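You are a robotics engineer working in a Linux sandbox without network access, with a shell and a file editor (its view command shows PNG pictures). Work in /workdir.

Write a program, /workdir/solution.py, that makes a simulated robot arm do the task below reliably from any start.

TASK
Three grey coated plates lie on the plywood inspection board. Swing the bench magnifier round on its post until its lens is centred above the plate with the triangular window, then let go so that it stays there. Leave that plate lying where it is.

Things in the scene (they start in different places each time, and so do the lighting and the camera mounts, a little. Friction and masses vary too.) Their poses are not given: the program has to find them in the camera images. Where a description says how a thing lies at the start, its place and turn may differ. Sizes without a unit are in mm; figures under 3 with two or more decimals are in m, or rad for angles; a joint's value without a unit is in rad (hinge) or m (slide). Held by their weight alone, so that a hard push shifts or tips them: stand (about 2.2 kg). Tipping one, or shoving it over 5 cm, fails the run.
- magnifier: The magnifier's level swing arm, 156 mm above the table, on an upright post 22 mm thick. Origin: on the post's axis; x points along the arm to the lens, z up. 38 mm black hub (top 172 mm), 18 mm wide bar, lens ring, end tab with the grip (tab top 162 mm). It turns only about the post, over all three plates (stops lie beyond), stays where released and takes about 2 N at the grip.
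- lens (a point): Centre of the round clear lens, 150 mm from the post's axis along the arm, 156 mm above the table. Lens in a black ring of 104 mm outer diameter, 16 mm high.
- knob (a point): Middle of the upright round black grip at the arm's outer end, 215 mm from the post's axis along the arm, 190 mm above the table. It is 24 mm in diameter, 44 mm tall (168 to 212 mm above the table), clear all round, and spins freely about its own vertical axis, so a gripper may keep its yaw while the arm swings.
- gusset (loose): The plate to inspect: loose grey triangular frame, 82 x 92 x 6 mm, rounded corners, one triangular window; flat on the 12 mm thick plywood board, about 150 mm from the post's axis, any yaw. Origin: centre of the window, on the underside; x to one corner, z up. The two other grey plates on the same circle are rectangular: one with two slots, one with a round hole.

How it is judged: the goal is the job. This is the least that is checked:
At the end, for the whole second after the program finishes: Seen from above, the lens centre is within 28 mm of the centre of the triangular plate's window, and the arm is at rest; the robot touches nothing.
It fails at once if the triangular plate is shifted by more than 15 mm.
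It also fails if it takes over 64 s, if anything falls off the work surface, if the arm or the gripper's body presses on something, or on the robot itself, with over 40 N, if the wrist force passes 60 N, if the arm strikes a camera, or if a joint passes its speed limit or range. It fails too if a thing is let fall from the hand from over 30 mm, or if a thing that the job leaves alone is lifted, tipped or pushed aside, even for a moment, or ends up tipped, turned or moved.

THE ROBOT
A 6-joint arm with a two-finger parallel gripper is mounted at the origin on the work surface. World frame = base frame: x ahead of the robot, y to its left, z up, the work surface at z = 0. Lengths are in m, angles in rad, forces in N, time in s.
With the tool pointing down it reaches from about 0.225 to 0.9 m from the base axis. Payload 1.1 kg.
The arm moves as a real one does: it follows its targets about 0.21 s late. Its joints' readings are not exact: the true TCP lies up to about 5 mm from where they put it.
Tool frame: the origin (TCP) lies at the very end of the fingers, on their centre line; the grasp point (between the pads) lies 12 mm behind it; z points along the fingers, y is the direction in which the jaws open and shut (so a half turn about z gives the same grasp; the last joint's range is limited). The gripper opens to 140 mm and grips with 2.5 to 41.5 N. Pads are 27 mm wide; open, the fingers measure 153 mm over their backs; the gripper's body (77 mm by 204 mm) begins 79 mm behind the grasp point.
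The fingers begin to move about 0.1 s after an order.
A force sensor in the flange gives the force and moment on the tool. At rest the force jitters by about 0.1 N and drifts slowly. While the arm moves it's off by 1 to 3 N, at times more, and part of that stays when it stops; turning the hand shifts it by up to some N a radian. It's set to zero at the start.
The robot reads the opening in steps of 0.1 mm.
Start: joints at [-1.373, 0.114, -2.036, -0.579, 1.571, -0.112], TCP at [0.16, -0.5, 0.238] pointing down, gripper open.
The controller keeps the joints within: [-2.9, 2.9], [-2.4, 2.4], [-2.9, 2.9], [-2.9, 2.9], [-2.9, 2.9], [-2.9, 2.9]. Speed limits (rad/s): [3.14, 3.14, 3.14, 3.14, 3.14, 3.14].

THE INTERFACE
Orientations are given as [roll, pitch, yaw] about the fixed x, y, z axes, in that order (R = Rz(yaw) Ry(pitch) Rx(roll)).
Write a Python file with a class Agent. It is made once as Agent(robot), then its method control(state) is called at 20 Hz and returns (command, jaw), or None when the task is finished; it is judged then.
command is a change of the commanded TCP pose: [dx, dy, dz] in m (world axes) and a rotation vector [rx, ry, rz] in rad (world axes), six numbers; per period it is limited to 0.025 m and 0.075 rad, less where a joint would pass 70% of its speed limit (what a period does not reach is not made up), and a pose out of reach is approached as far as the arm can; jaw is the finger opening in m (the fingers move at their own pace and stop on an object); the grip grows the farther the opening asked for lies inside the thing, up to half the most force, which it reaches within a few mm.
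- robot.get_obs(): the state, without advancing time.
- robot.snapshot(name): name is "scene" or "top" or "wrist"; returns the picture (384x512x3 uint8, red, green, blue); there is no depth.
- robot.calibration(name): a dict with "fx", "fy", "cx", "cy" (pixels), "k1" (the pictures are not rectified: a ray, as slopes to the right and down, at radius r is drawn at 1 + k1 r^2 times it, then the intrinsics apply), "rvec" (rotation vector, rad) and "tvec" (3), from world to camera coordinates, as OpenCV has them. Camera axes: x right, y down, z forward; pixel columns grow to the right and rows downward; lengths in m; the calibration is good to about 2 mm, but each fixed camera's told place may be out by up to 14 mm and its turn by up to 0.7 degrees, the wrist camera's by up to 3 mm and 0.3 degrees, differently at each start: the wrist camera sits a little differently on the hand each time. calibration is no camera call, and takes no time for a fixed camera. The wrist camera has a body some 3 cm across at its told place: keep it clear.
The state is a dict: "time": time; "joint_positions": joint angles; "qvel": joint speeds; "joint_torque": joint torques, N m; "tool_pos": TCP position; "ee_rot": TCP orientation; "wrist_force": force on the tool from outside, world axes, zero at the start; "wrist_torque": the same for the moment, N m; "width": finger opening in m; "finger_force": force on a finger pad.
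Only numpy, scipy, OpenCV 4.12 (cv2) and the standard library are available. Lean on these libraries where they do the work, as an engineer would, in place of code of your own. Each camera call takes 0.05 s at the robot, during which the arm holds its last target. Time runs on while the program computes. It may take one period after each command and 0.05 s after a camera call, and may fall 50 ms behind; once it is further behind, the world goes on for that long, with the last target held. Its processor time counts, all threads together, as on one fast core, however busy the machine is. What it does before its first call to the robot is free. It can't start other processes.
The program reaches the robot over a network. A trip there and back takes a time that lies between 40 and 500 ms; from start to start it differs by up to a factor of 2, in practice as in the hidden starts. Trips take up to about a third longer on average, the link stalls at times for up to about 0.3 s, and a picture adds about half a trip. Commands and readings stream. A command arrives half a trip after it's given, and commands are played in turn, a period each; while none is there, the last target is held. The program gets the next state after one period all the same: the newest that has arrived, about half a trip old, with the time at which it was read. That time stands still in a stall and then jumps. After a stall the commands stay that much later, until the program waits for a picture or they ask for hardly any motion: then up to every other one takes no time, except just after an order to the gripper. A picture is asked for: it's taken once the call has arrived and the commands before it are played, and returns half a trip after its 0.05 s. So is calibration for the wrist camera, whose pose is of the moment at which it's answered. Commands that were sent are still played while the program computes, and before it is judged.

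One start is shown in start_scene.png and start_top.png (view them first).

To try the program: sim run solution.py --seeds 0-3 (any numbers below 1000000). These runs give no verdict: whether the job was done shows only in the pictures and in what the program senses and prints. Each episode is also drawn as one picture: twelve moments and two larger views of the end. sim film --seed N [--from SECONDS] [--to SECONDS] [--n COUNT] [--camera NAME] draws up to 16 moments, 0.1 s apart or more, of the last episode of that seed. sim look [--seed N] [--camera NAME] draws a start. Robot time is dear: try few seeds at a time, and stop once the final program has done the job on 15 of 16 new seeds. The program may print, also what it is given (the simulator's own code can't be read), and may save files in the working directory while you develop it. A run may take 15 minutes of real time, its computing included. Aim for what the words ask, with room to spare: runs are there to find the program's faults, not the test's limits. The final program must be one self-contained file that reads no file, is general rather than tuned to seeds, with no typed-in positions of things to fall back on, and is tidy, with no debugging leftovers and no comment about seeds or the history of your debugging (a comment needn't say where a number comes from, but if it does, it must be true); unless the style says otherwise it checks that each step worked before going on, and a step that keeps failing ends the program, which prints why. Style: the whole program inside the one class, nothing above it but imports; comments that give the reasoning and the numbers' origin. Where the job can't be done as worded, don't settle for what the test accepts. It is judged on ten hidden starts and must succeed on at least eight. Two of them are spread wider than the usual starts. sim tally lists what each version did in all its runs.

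View /workdir/start_scene.png

View /workdir/start_top.png

```bash
cd /workdir; ls -la; sim --help; sim run --help; sim look --help; sim film --help
```

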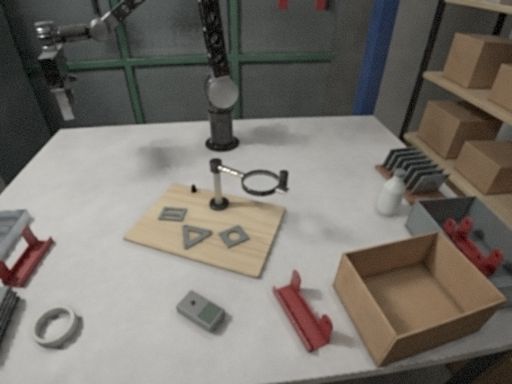

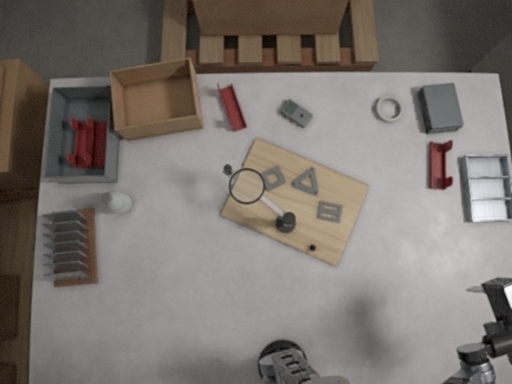

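```text
total 512
drwxr-xr-x  3 agent agent   4096 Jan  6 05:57 .
drwxr-xr-x 23 root  root    4096 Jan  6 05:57 ..
drwxr-xr-x  2 agent agent   4096 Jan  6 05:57 pics
-rw-r--r--  1 agent agent 269240 Jan  1  1970 start_scene.png
-rw-r--r--  1 agent agent 239960 Jan  1  1970 start_top.png
usage: sim [-h] {run,look,film,tally} ...

positional arguments:
  {run,look,film,tally}

options:
  -h, --help            show this help message and exit
usage: sim run [-h] [--seeds SEEDS] [--film] program

positional arguments:
  program

options:
  -h, --help     show this help message and exit
  --seeds SEEDS
  --film
usage: sim look [-h] [--seed SEED] [--camera CAMERA]

options:
  -h, --help       show this help message and exit
  --seed SEED
  --camera CAMERA
usage: sim film [-h] [--seed SEED] [--from START] [--to STOP] [--n N]
                [--camera CAMERA]

options:
  -h, --help       show this help message and exit
  --seed SEED
  --from START
  --to STOP
  --n N
  --camera CAMERA
```

```bash
cd /workdir; for s in 0 1 2 3 4 5; do sim look --seed $s --camera top; done; sim look --seed 0 --camera wrist; sim look --seed 1; ls pics; nproc; python3 -c "import cv2,scipy,numpy;print(cv2.__version__,scipy.__version__,numpy.__version__)"
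```

```text
picture: /workdir/pics/look_1.png
picture: /workdir/pics/look_2.png
picture: /workdir/pics/look_3.png
picture: /workdir/pics/look_4.png
picture: /workdir/pics/look_5.png
picture: /workdir/pics/look_6.png
picture: /workdir/pics/look_7.png
picture: /workdir/pics/look_8.png
look_1.png
look_2.png
look_3.png
look_4.png
look_5.png
look_6.png
look_7.png
look_8.png
4
4.12.0 1.16.1 2.3.5
```

```bash
cd /workdir; python3 -c "
import cv2,numpy as np
I=[cv2.imread(f'pics/look_{i}.png') for i in range(1,9)]
print([i.shape for i in I])
I=[cv2.resize(i,(512,384)) for i in I]
cv2.imwrite('m.png',np.vstack([np.hstack(I[:3]),np.hstack(I[3:6]),np.hstack(I[6:]+[I[0]*0])]))"
```

View /workdir/m.png

```text
[(384, 512, 3), (384, 512, 3), (384, 512, 3), (384, 512, 3), (384, 512, 3), (384, 512, 3), (384, 512, 3), (384, 512, 3)]
```

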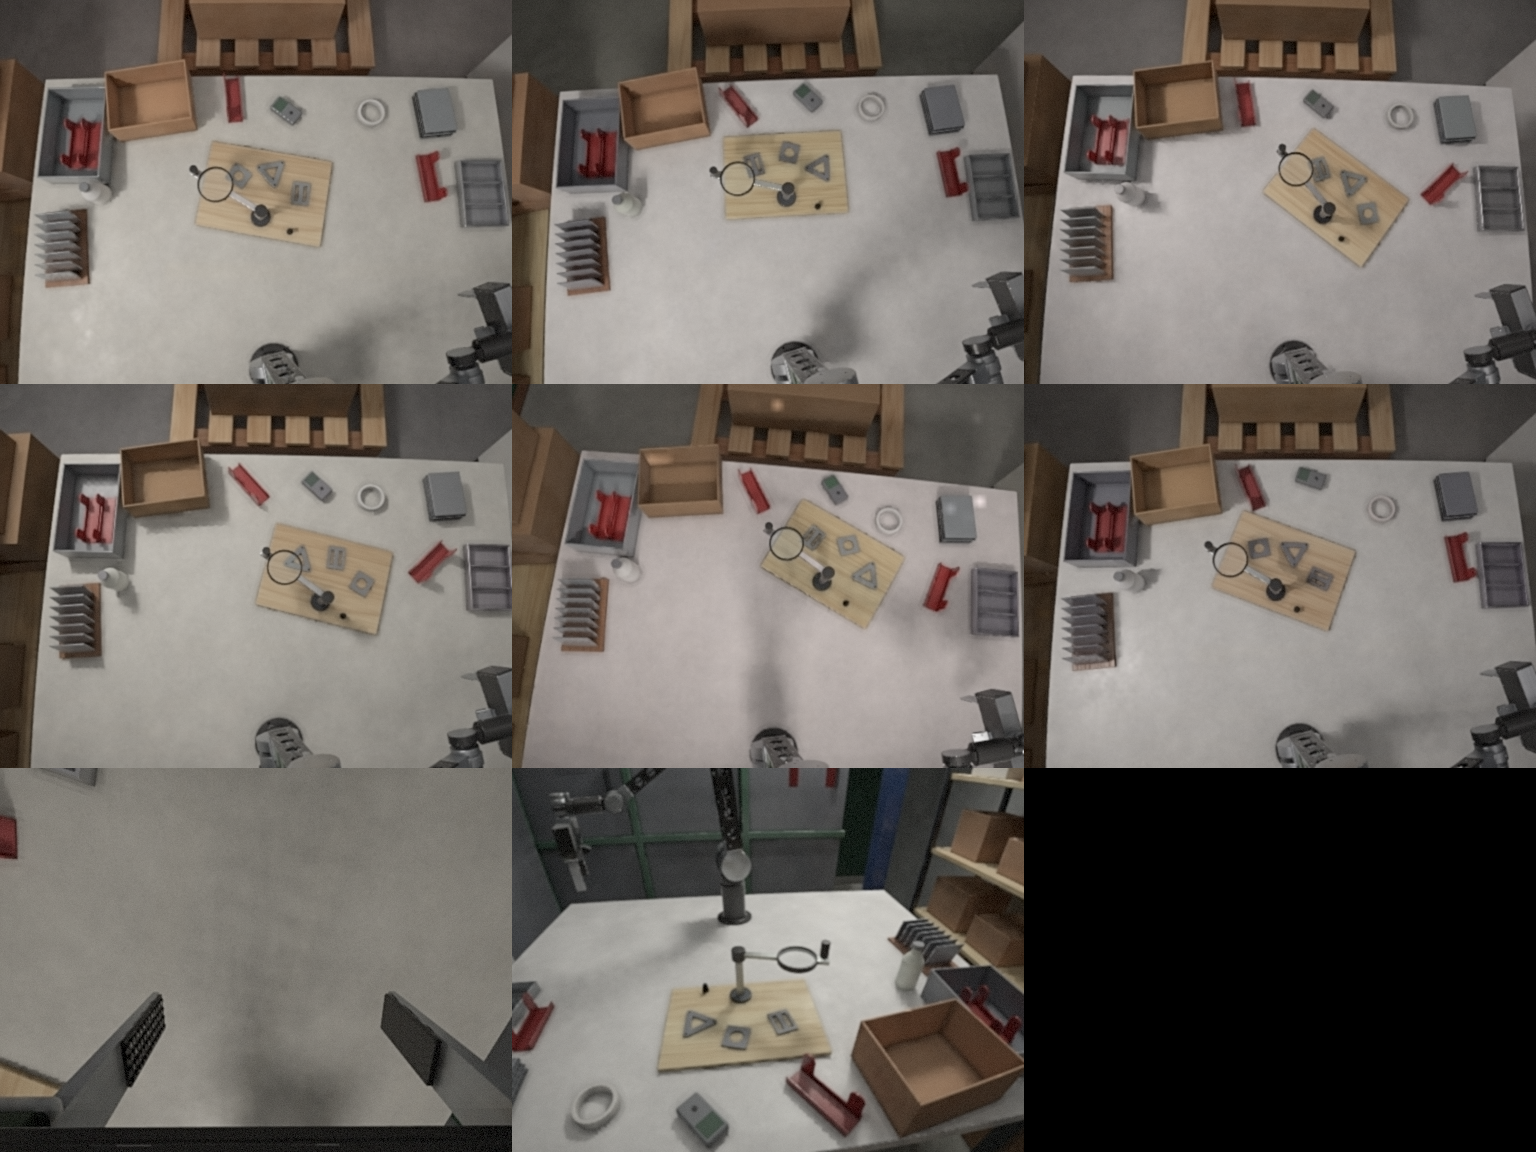

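```bash
cd /workdir; mkdir -p data; cat > probe0.py <<'E'
import numpy as np, pickle, cv2
class Agent:
    def __init__(s, robot): s.r=robot
    def control(s, st):
        print(st)
        d={'st':st}
        for n in ('top','scene','wrist'):
            c=s.r.calibration(n); d[n]=(s.r.snapshot(n),c)
            R=cv2.Rodrigues(np.array(c['rvec'],float))[0]
            print(n,c,'\npos',-R.T@np.array(c['tvec']),'\n',R.T, s.r.get_obs()['time'])
        pickle.dump(d,open('data/p0.pkl','wb'))
        return None
E
sim run probe0.py --seeds 0
```

```text
seed 0: ran (1.87 s)
  peaks (forces smoothed over 0.04 s; joint_speed as a share of its limit): {'wrist_N': 0.01, 'joint_speed': 0.0}
  printed:
    {'time': 0.0, 'joint_positions': array([-1.37300768,  0.11381295, -2.03697198, -0.57775426,  1.5708021 ,
           -0.11201998]), 'qvel': array([ 7.97189921e-04, -5.77697318e-04, -1.55193253e-03, -4.86123599e-04,
           -1.44523216e-03,  2.49076844e-05]), 'joint_torque': array([ 3.81037714e-02, -1.45485060e+01,  1.02765424e+01, -2.19894016e+00,
           -1.21276839e-02,  1.91209043e-02]), 'tool_pos': array([ 0.15990017, -0.49923944,  0.23772163]), 'ee_rot': array([-3.14133715e+00,  2.21969883e-03, -1.26098742e+00]), 'wrist_force': array([0., 0., 0.]), 'wrist_torque': array([-8.21015035e-05, -1.15519438e-03,  6.98789097e-04]), 'finger_force': 0.0, 'width': 0.13968}
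    top {'fx': 394.34772691491014, 'fy': 394.34772691491014, 'cx': 258.5547799998619, 'cy': 182.4577703029736, 'k1': -0.09272527302389609, 'rvec': array([ 2.10692262, -2.13421737,  0.20865985]), 'tvec': array([0.05029142, 0.56883428, 1.17249767])} 
    pos [0.33292067 0.04730614 1.2600708 ] 
     [[-0.0129735  -0.98118484  0.19263438]
     [-0.99991528  0.01252713 -0.00353505]
     [ 0.00105538 -0.19266393 -0.98126423]] 0.1333
    scene {'fx': 295.03314634188575, 'fy': 295.03314634188575, 'cx': 252.26826979259792, 'cy': 195.39576537521808, 'k1': -0.07476425731299745, 'rvec': array([ 1.71199807,  1.60516782, -0.78293608]), 'tvec': array([-0.09611556, -0.21292499,  1.28638298])} 
    pos [1.15534358 0.00912008 0.61192684] 
     [[ 0.06963662  0.60564405 -0.7926828 ]
     [ 0.99751475 -0.03373094  0.06185907]
     [ 0.01072664 -0.79502044 -0.60648778]] 0.2667
    wrist {'fx': 293.3154045833697, 'fy': 293.3154045833697, 'cx': 256.42686601224216, 'cy': 190.66420014950174, 'k1': 0.0005440355381731514, 'rvec': array([-0.47107396,  3.02675424,  0.44774087]), 'tvec': array([0.00920629, 0.46500157, 0.56986505])} 
    pos [ 0.1945859  -0.57834362  0.41074613] 
     [[-9.52663027e-01 -2.90769141e-01 -8.88057656e-02]
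     [-3.04027115e-01  9.11899585e-01  2.75693054e-01]
     [ 8.18908461e-04  2.89641940e-01 -9.57134722e-01]] 0.525
1 run
```

```bash
cd /workdir; for s in $(seq 6 29); do sim look --seed $s --camera top; done | tail -1; python3 -c "
import cv2,numpy as np
I=[cv2.imread(f'pics/look_{i}.png')[60:290,130:440] for i in range(9,33)]
cv2.imwrite('m.png',np.vstack([np.hstack(I[i:i+6]) for i in range(0,24,6)]))"; sim tally
```

View /workdir/m.png

```text
picture: /workdir/pics/look_32.png
version 1, probe0.py: 1 runs, on seeds 0; peak wrist force 0 N, highest fall 0 mm, largest shift of a thing to be left alone 0 mm
The program as it stands hasn't run.
```

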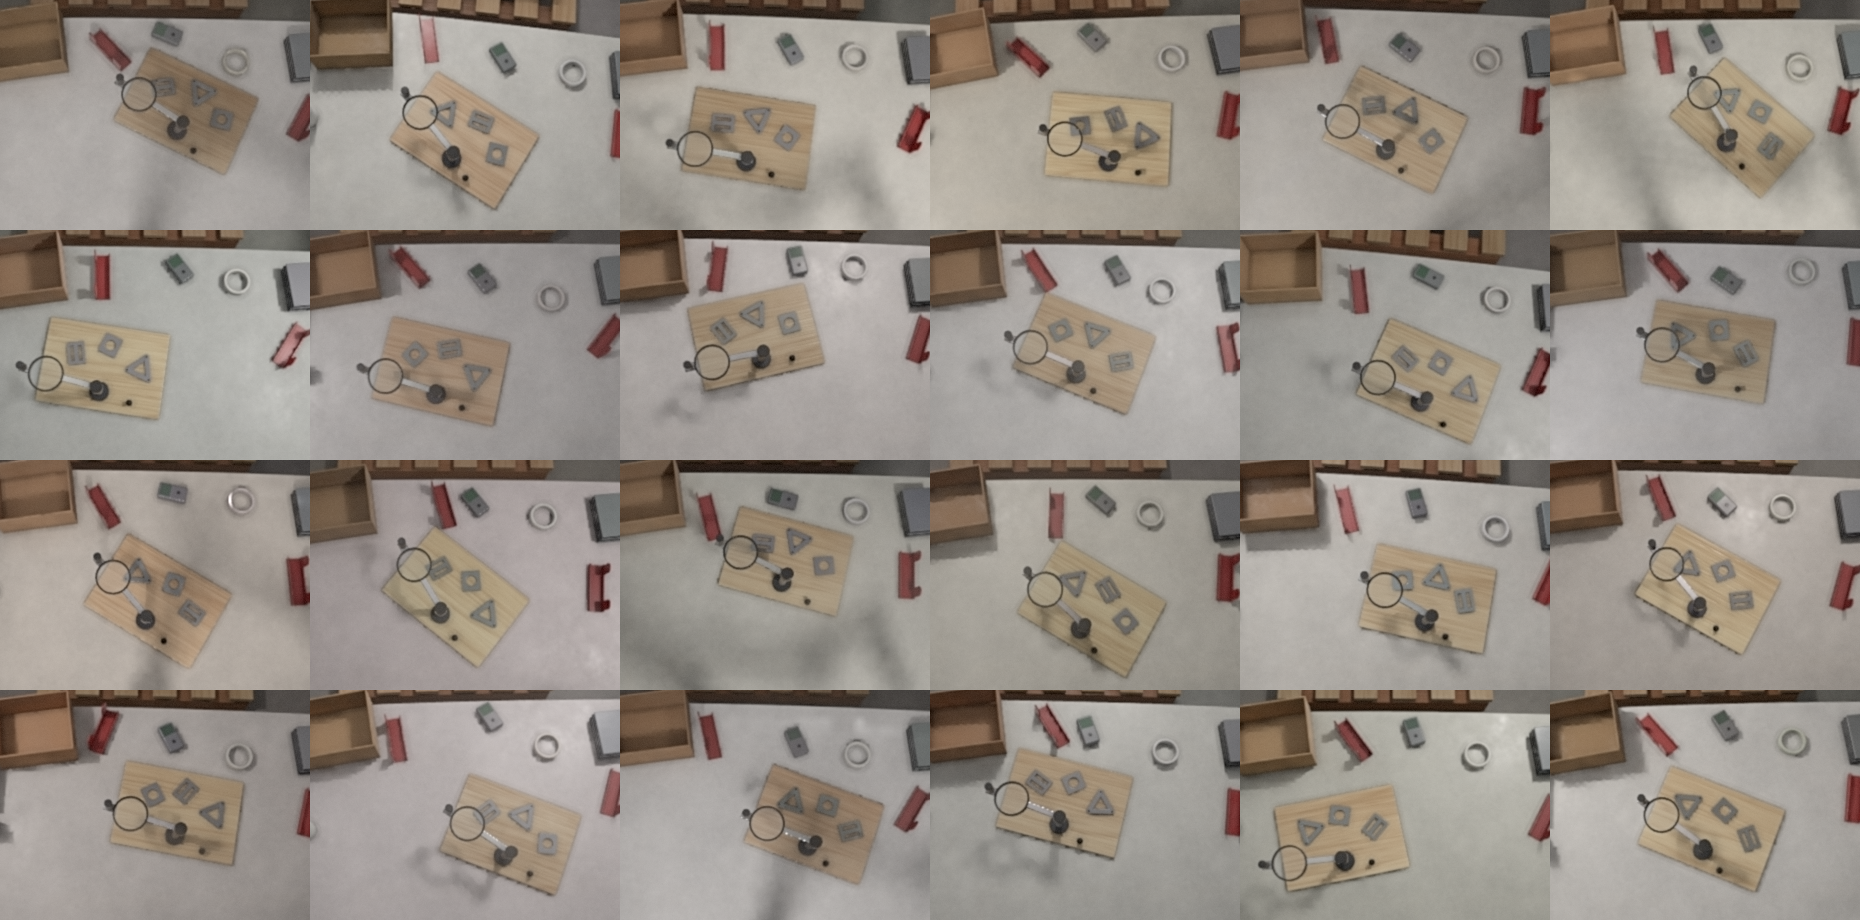

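```bash
cd /workdir; cat > coarse.py <<'E'
import numpy as np, cv2, pickle, time
from scipy import ndimage
def project(cal,P):
    R=cv2.Rodrigues(np.asarray(cal['rvec'],float))[0]
    c=P@R.T+cal['tvec']; s=c[...,:2]/c[...,2:]
    s=s*(1+cal['k1']*(s**2).sum(-1,keepdims=True))
    return s*[cal['fx'],cal['fy']]+[cal['cx'],cal['cy']]
def sample(img,cal,P):
    uv=project(cal,P)
    return ndimage.map_coordinates(img,[uv[...,1],uv[...,0]],order=1,mode='nearest')
def coarse(img,cal):
    g=np.log(img.max(2).astype(np.float32)+10)
    st=0.002
    X,Y=np.meshgrid(np.arange(0.1,0.95,st),np.arange(-0.6,0.6,st),indexing='ij')
    P=np.dstack([X,Y,np.full_like(X,0.156)])
    m=sample(g,cal,P)
    r=np.hypot(*np.mgrid[-31:32,-31:32])*st
    T=(-np.exp(-((r-0.049)/0.004)**2)).astype(np.float32)
    M=((r>0.038)&(r<0.061)).astype(np.float32)
    T=(T-T[M>0].mean())*M; T/=np.linalg.norm(T)
    f=lambda a,k:cv2.filter2D(a,-1,k)
    var=f(m*m,M)-f(m,M)**2/M.sum()
    s=f(m,T)/np.sqrt(np.maximum(var,0)+M.sum()*0.05**2)
    i=np.unravel_index(s.argmax(),s.shape); L=P[i][:2]
    s2=np.where(np.hypot(X-L[0],Y-L[1])>0.03,s,0).max()
    th=np.radians(np.arange(0,360,1.))
    u=np.c_[np.cos(th),np.sin(th)]
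    d=0
    for off,z in((0.065,0.19),(-0.15,0.165)):
        d=d+sample(cv2.GaussianBlur(g,(0,0),1.5),cal,np.c_[L+off*u,np.full(360,z)])
    k=d.argmin()
    d2=d[np.abs((np.arange(360)-k+180)%360-180)>20].min()
    return L-0.15*u[k],th[k],s.max(),s2,d2-d[k]
if __name__=='__main__':
    cal=pickle.load(open('data/p0.pkl','rb'))['top'][1]
    for i in list(range(1,7))+list(range(9,33)):
        t=time.time();r=coarse(cv2.imread(f'pics/look_{i}.png'),cal)
        print(i,r[0].round(3),round(np.degrees(r[1])),np.round(r[2:],2),round(time.time()-t,2))
E
python3 coarse.py
```

```text
1 [0.469 0.041] 58 [0.77 0.48 1.43] 0.1
2 [ 0.53  -0.008] 77 [0.71 0.27 1.26] 0.08
3 [ 0.469 -0.082] 36 [0.69 0.29 1.51] 0.08
4 [ 0.46  -0.151] 54 [0.71 0.31 1.33] 0.08
5 [ 0.522 -0.117] 50 [0.76 0.34 1.15] 0.08
6 [0.493 0.067] 58 [0.77 0.34 1.38] 0.08
9 [ 0.544 -0.106] 53 [0.78 0.34 0.86] 0.08
10 [0.465 0.002] 39 [0.79 0.27 1.11] 0.08
11 [0.452 0.048] 80 [0.83 0.32 1.28] 0.08
12 [ 0.448 -0.111] 68 [0.68 0.42 1.34] 0.08
13 [ 0.486 -0.014] 62 [0.81 0.37 0.97] 0.08
14 [ 0.508 -0.107] 30 [0.75 0.37 0.83] 0.08
15 [0.453 0.135] 75 [0.84 0.29 1.37] 0.08
16 [0.442 0.053] 73 [0.77 0.36 1.12] 0.08
17 [0.558 0.002] 103 [0.84 0.27 1.32] 0.08
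18 [ 0.507 -0.013] 66 [0.79 0.28 0.82] 0.08
19 [ 0.415 -0.118] 65 [0.75 0.31 1.2 ] 0.08
20 [ 0.501 -0.039] 61 [0.71 0.36 1.05] 0.08
21 [ 0.451 -0.006] 39 [0.77 0.37 1.3 ] 0.08
22 [0.473 0.041] 29 [0.8  0.32 0.64] 0.08
23 [ 0.57  -0.066] 62 [0.76 0.35 1.15] 0.08
24 [ 0.43  -0.029] 48 [0.75 0.26 0.81] 0.08
25 [ 0.451 -0.129] 59 [0.81 0.29 1.42] 0.08
26 [ 0.484 -0.012] 37 [0.73 0.32 1.06] 0.08
27 [ 0.502 -0.103] 72 [0.75 0.34 1.25] 0.08
28 [ 0.432 -0.159] 55 [0.75 0.3  0.82] 0.08
29 [ 0.459 -0.146] 67 [0.76 0.35 1.23] 0.08
30 [0.538 0.039] 68 [0.82 0.29 0.87] 0.08
31 [0.426 0.119] 96 [0.76 0.26 1.49] 0.08
32 [ 0.454 -0.026] 53 [0.76 0.3  1.42] 0.08
```

```bash
cd /workdir; cat > probe1.py <<'E'
import numpy as np, pickle, cv2, glob
from scipy.spatial.transform import Rotation as Rot
E
sed -n '2,/^if __name__/p' coarse.py | head -n -1 >> probe1.py; cat >> probe1.py <<'E'
class Agent:
    def __init__(s, robot): s.r=robot; s.g=s.run(); s.d={}
    def control(s, st):
        s.st=st
        return next(s.g,None)
    def move(s,goal):
        goal=np.array(goal); a=s.cmd.copy(); d=goal-a
        n=int(max(np.linalg.norm(d[:3])/0.25,abs(d[3])/0.7,0.5)/0.05)
        for k in range(1,n+1):
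            p=a+d*(1-np.cos(np.pi*k/n))/2; e=p-s.cmd; s.cmd=p
            yield np.r_[e[:3],0,0,e[3]],0.14
        for k in range(30):
            yield np.zeros(6),0.14
            if k%3==0: print(round(s.st['time'],2),(s.st['tool_pos']-goal[:3]).round(4),abs(s.st['qvel']).max().round(3),s.st['wrist_force'].round(1))
        print(s.st['ee_rot'],goal,s.st['joint_positions'])
    def shot(s,key,n):
        s.d[key]=(s.r.snapshot(n),s.r.calibration(n),s.st)
    def run(s):
        s.cmd=np.r_[s.st['tool_pos'],s.st['ee_rot'][2]]
        s.shot('top','top')
        post,th,*_=coarse(*s.d['top'][:2]); print(post,th)
        yield from s.move([post[0]-0.016,post[1],0.38,0])
        s.shot('survey','wrist')
        yield from s.move([*(post+0.074*np.array([np.cos(th),np.sin(th)])),0.36,th])
        s.shot('A','wrist')
        pickle.dump(s.d,open('data/v%d.pkl'%len(glob.glob('data/v*')),'wb'))
E
sim run probe1.py --seeds 3-6; python3 -c "
import cv2,numpy as np,pickle
D=[pickle.load(open(f'data/v{i}.pkl','rb')) for i in range(4)]
cv2.imwrite('m.png',np.vstack([np.hstack([d[k][0][...,::-1] for d in D]) for k in ('survey','A')]))"
```

View /workdir/m.png

```text
seed 3: ran (8.45 s, 0.1 s of it while the program computed)
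  peaks (forces smoothed over 0.04 s; joint_speed as a share of its limit): {'wrist_N': 0.61, 'joint_speed': 0.29}
  printed:
    [ 0.44412106 -0.13435564] 0.9773843811168246
    2.16 [-0.016  -0.0216 -0.0072] 0.374 [-2.3  0.1 -0.4]
    2.3 [-0.006  -0.0075 -0.0019] 0.174 [-1.5 -0.1 -0.4]
    2.44 [-0.0019 -0.0026 -0.0001] 0.046 [-2.2 -0.7 -0.8]
    2.59 [-0.0007 -0.0014  0.0004] 0.012 [-2.3 -0.2 -1. ]
    2.75 [-0.0002 -0.0011  0.0006] 0.006 [-2.7 -0.2 -1. ]
    2.9 [-0.     -0.0009  0.0007] 0.003 [-2.3 -0.4 -0.6]
    3.05 [ 0.0001 -0.0008  0.0007] 0.001 [-2.3 -0.4 -0.8]
    3.2 [ 0.0001 -0.0008  0.0007] 0.001 [-2.1 -0.4 -0.8]
    3.34 [ 0.0001 -0.0007  0.0007] 0.001 [-2.4 -0.7 -1. ]
    3.49 [ 0.0001 -0.0007  0.0007] 0.002 [-2.3 -0.6 -0.7]
    [-3.14153433e+00  9.55907116e-05  1.27125324e-05] [ 0.42812106 -0.13435564  0.38        0.        ] [-0.43660757 -0.19343928 -1.92360148 -0.15925459  1.57080875 -0.43662028]
    5.33 [-0.0065 -0.0075  0.0025] 0.539 [-2.7 -2.  -0.3]
    5.47 [-0.0023 -0.0028  0.001 ] 0.264 [-3.1 -1.3 -0.8]
    5.62 [-0.0006 -0.0012  0.0007] 0.082 [-2.8 -1.6 -0.7]
    5.75 [-0.0002 -0.001   0.0008] 0.028 [-2.6 -1.5 -0.2]
    5.92 [ 0.     -0.0009  0.0008] 0.005 [-3.  -1.6 -0.6]
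    6.08 [ 0.0001 -0.0008  0.0008] 0.003 [-2.8 -1.6 -0.4]
    6.22 [ 0.0001 -0.0008  0.0008] 0.002 [-2.8 -1.4 -0.5]
    6.37 [ 0.0001 -0.0008  0.0007] 0.001 [-2.8 -1.5 -0.5]
    6.53 [ 0.0001 -0.0008  0.0008] 0.001 [-2.8 -1.4 -0.3]
    6.67 [ 0.0001 -0.0008  0.0007] 0.001 [-2.8 -1.5 -0.3]
    [-3.14154334e+00  1.13836453e-04  9.77401688e-01] [ 0.48550134 -0.07300686  0.36        0.97738438] [-0.27042828 -0.08302829 -1.88467966 -0.23077216  1.57070403 -1.24782996]
seed 4: ran (8.88 s, 0.11 s of it while the program computed)
  peaks (forces smoothed over 0.04 s; joint_speed as a share of its limit): {'wrist_N': 0.72, 'joint_speed': 0.3}
  printed:
    [ 0.53012106 -0.09635564] 0.9773843811168246
    2.5 [-0.0187 -0.0208 -0.0062] 0.291 [ 5.5 -2.  -0.5]
    2.65 [-0.0069 -0.0076 -0.0017] 0.139 [ 5.1 -1.4  0.9]
    2.79 [-0.0022 -0.0028 -0.0001] 0.045 [ 5.  -1.3  0.1]
    2.94 [-0.0007 -0.0015  0.0005] 0.013 [ 5.3 -1.1 -0.2]
    3.1 [-0.0002 -0.0011  0.0007] 0.004 [ 4.9 -1.9  0.1]
    3.25 [-0.     -0.001   0.0007] 0.003 [ 4.9 -1.6 -0. ]
    3.38 [ 0.0001 -0.0009  0.0007] 0.002 [ 5.3 -1.5  0.3]
    3.55 [ 0.0001 -0.0008  0.0007] 0.001 [ 5.3 -1.7  0.1]
    3.7 [ 0.0001 -0.0007  0.0007] 0.001 [ 5.4 -1.7  0.3]
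    3.85 [ 0.0001 -0.0007  0.0007] 0.002 [ 5.4 -1.7  0.2]
    [-3.14153671e+00  1.13242951e-04  6.91266271e-06] [ 0.51412106 -0.09635564  0.38        0.        ] [-0.29897062 -0.01770953 -1.76943043 -0.18079988  1.57081643 -0.29897753]
    5.8 [-0.006  -0.0068  0.0022] 0.53 [8.1 0.8 0.6]
    5.96 [-0.0019 -0.0024  0.0007] 0.23 [ 7.6  0.9 -0.1]
    6.11 [-0.0005 -0.0011  0.0006] 0.07 [ 8.   1.1 -0.4]
    6.26 [-0.0001 -0.0009  0.0008] 0.019 [8.2 1.1 0.1]
    6.39 [ 0.     -0.0008  0.0008] 0.005 [8.  0.7 0.3]
    6.54 [ 0.0001 -0.0008  0.0008] 0.001 [8.  0.7 0.3]
    6.71 [ 0.0001 -0.0008  0.0008] 0.001 [7.8 0.6 0.5]
    6.84 [ 0.0001 -0.0008  0.0008] 0.001 [8.2 0.8 0.2]
    7.01 [ 0.0001 -0.0008  0.0007] 0.001 [8.2 0.7 0.3]
    7.16 [ 0.0001 -0.0008  0.0008] 0.001 [8.2 0.7 0.5]
    [-3.14155495e+00  1.12233347e-04  9.77376184e-01] [ 0.57150134 -0.03500686  0.36        0.97738438] [-0.16506669  0.104657   -1.69458428 -0.22836404  1.57070989 -1.14244287]
seed 5: ran (9.19 s, 0.1 s of it while the program computed)
  peaks (forces smoothed over 0.04 s; joint_speed as a share of its limit): {'wrist_N': 0.44, 'joint_speed': 0.32}
  printed:
    [0.48074429 0.0674249 ] 1.0297442586766545
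    2.88 [-0.0134 -0.0238 -0.005 ] 0.289 [-2.1 -3.6 -0.4]
    3.03 [-0.0053 -0.0092 -0.0013] 0.144 [-1.6 -3.9  0.2]
    3.18 [-0.0016 -0.0032  0.0001] 0.044 [-2.2 -4.2  0.5]
    3.33 [-0.0005 -0.0016  0.0006] 0.012 [-2.7 -4.1  0.1]
    3.48 [-0.0001 -0.0012  0.0007] 0.005 [-2.5 -4.1 -0.6]
    3.63 [ 0.     -0.001   0.0008] 0.003 [-2.6 -3.9 -0.6]
    3.77 [ 0.0001 -0.0008  0.0007] 0.002 [-2.5 -4.2 -0.6]
    3.92 [ 0.0001 -0.0008  0.0007] 0.003 [-2.6 -4.3 -0.5]
    4.08 [ 0.0001 -0.0008  0.0007] 0.002 [-2.5 -4.3 -0.4]
    4.23 [ 0.0001 -0.0008  0.0007] 0.001 [-2.7 -4.3 -0.3]
    [ 3.14158326e+00  8.89575685e-05 -1.36577898e-05] [0.46474429 0.0674249  0.38       0.        ] [ 0.01717701 -0.14385911 -1.8837173  -0.16897276  1.57078846  0.01719067]
    6.11 [-0.0047 -0.006   0.0019] 0.49 [-0.9 -6.3 -0.4]
    6.25 [-0.0017 -0.0025  0.0007] 0.234 [-0.4 -6.4 -0.4]
    6.41 [-0.0004 -0.0012  0.0006] 0.067 [-0.5 -6.5  0.1]
    6.56 [-0.0001 -0.0009  0.0008] 0.018 [-0.4 -6.7  0.3]
    6.71 [ 0.0001 -0.0008  0.0008] 0.005 [-0.1 -6.7  0.1]
    6.86 [ 0.0001 -0.0008  0.0008] 0.003 [-0.3 -6.6  0.1]
    7.01 [ 0.0001 -0.0007  0.0008] 0.002 [-0.3 -6.6  0.1]
    7.16 [ 0.0001 -0.0007  0.0007] 0.001 [-0.3 -6.6  0.1]
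    7.31 [ 0.0001 -0.0007  0.0007] 0.001 [-0.3 -6.8  0. ]
    7.46 [ 0.0001 -0.0007  0.0007] 0.001 [-0.3 -6.7 -0. ]
    [-3.14151860e+00  4.23344134e-05  1.02973374e+00] [0.51885711 0.13085529 0.36       1.02974426] [ 0.13576448  0.01890169 -1.786595   -0.23461613  1.5708097  -0.89396926]
seed 6: ran (8.67 s, 0.11 s of it while the program computed)
  peaks (forces smoothed over 0.04 s; joint_speed as a share of its limit): {'wrist_N': 1.19, 'joint_speed': 0.3}
  printed:
    [ 0.55012106 -0.11035564] 0.9773843811168246
    2.48 [-0.0382 -0.0409 -0.0142] 0.41 [-5.8 -1.6  1.2]
    2.62 [-0.0196 -0.021  -0.0072] 0.276 [-5.6 -0.6  0.8]
    2.78 [-0.0066 -0.0075 -0.0021] 0.141 [-6.2 -2.1 -0.1]
    2.93 [-0.0019 -0.0027 -0.0002] 0.043 [-6.1 -1.3  0.2]
    3.09 [-0.0006 -0.0015  0.0005] 0.012 [-5.9 -1.6 -0.2]
    3.24 [-0.0002 -0.0011  0.0007] 0.005 [-6.1 -1.5  0.1]
    3.39 [-0.     -0.0009  0.0007] 0.003 [-5.7 -1.8 -0.2]
    3.54 [ 0.0001 -0.0008  0.0007] 0.002 [-5.9 -1.9 -0.1]
    3.69 [ 0.0001 -0.0008  0.0007] 0.002 [-5.8 -2.  -0.1]
    3.84 [ 0.0001 -0.0007  0.0007] 0.002 [-5.9 -2.1 -0.2]
    [-3.14155234e+00  9.95218184e-05  1.42919065e-05] [ 0.53412106 -0.11035564  0.38        0.        ] [-0.31276728  0.0337054  -1.71755674 -0.18035871  1.57080406 -0.31278157]
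    5.6 [-0.006  -0.0068  0.0022] 0.532 [-7.3 -5.7  0.5]
    5.77 [-0.0018 -0.0022  0.0007] 0.219 [-8.3 -5.8  0.6]
    5.92 [-0.0004 -0.0011  0.0007] 0.066 [-7.2 -6.4  0.1]
    6.07 [-0.0001 -0.0009  0.0008] 0.017 [-7.5 -6.1 -0.2]
    6.21 [ 0.     -0.0008  0.0008] 0.004 [-7.2 -6.   0.1]
    6.36 [ 0.0001 -0.0008  0.0008] 0.001 [-7.1 -5.8 -0.1]
    6.51 [ 0.0001 -0.0008  0.0008] 0.001 [-7.3 -5.9 -0. ]
    6.67 [ 0.0001 -0.0008  0.0007] 0.001 [-7.2 -5.9 -0.2]
    6.81 [ 0.0002 -0.0007  0.0007] 0.001 [-7.3 -6.  -0.2]
    6.97 [ 0.0002 -0.0007  0.0007] 0.001 [-7.4 -6.  -0. ]
    [-3.14156666e+00  1.03473063e-04  9.77412886e-01] [ 0.59150134 -0.04900686  0.36        0.97738438] [-0.18284558  0.15195054 -1.64016658 -0.22125567  1.57071182 -1.16025846]
seed 3 drawn, picture: /workdir/pics/film_5_3.png
seed 4 drawn, picture: /workdir/pics/film_5_4.png
seed 5 drawn, picture: /workdir/pics/film_5_5.png
seed 6 drawn, picture: /workdir/pics/film_5_6.png
4 run
```

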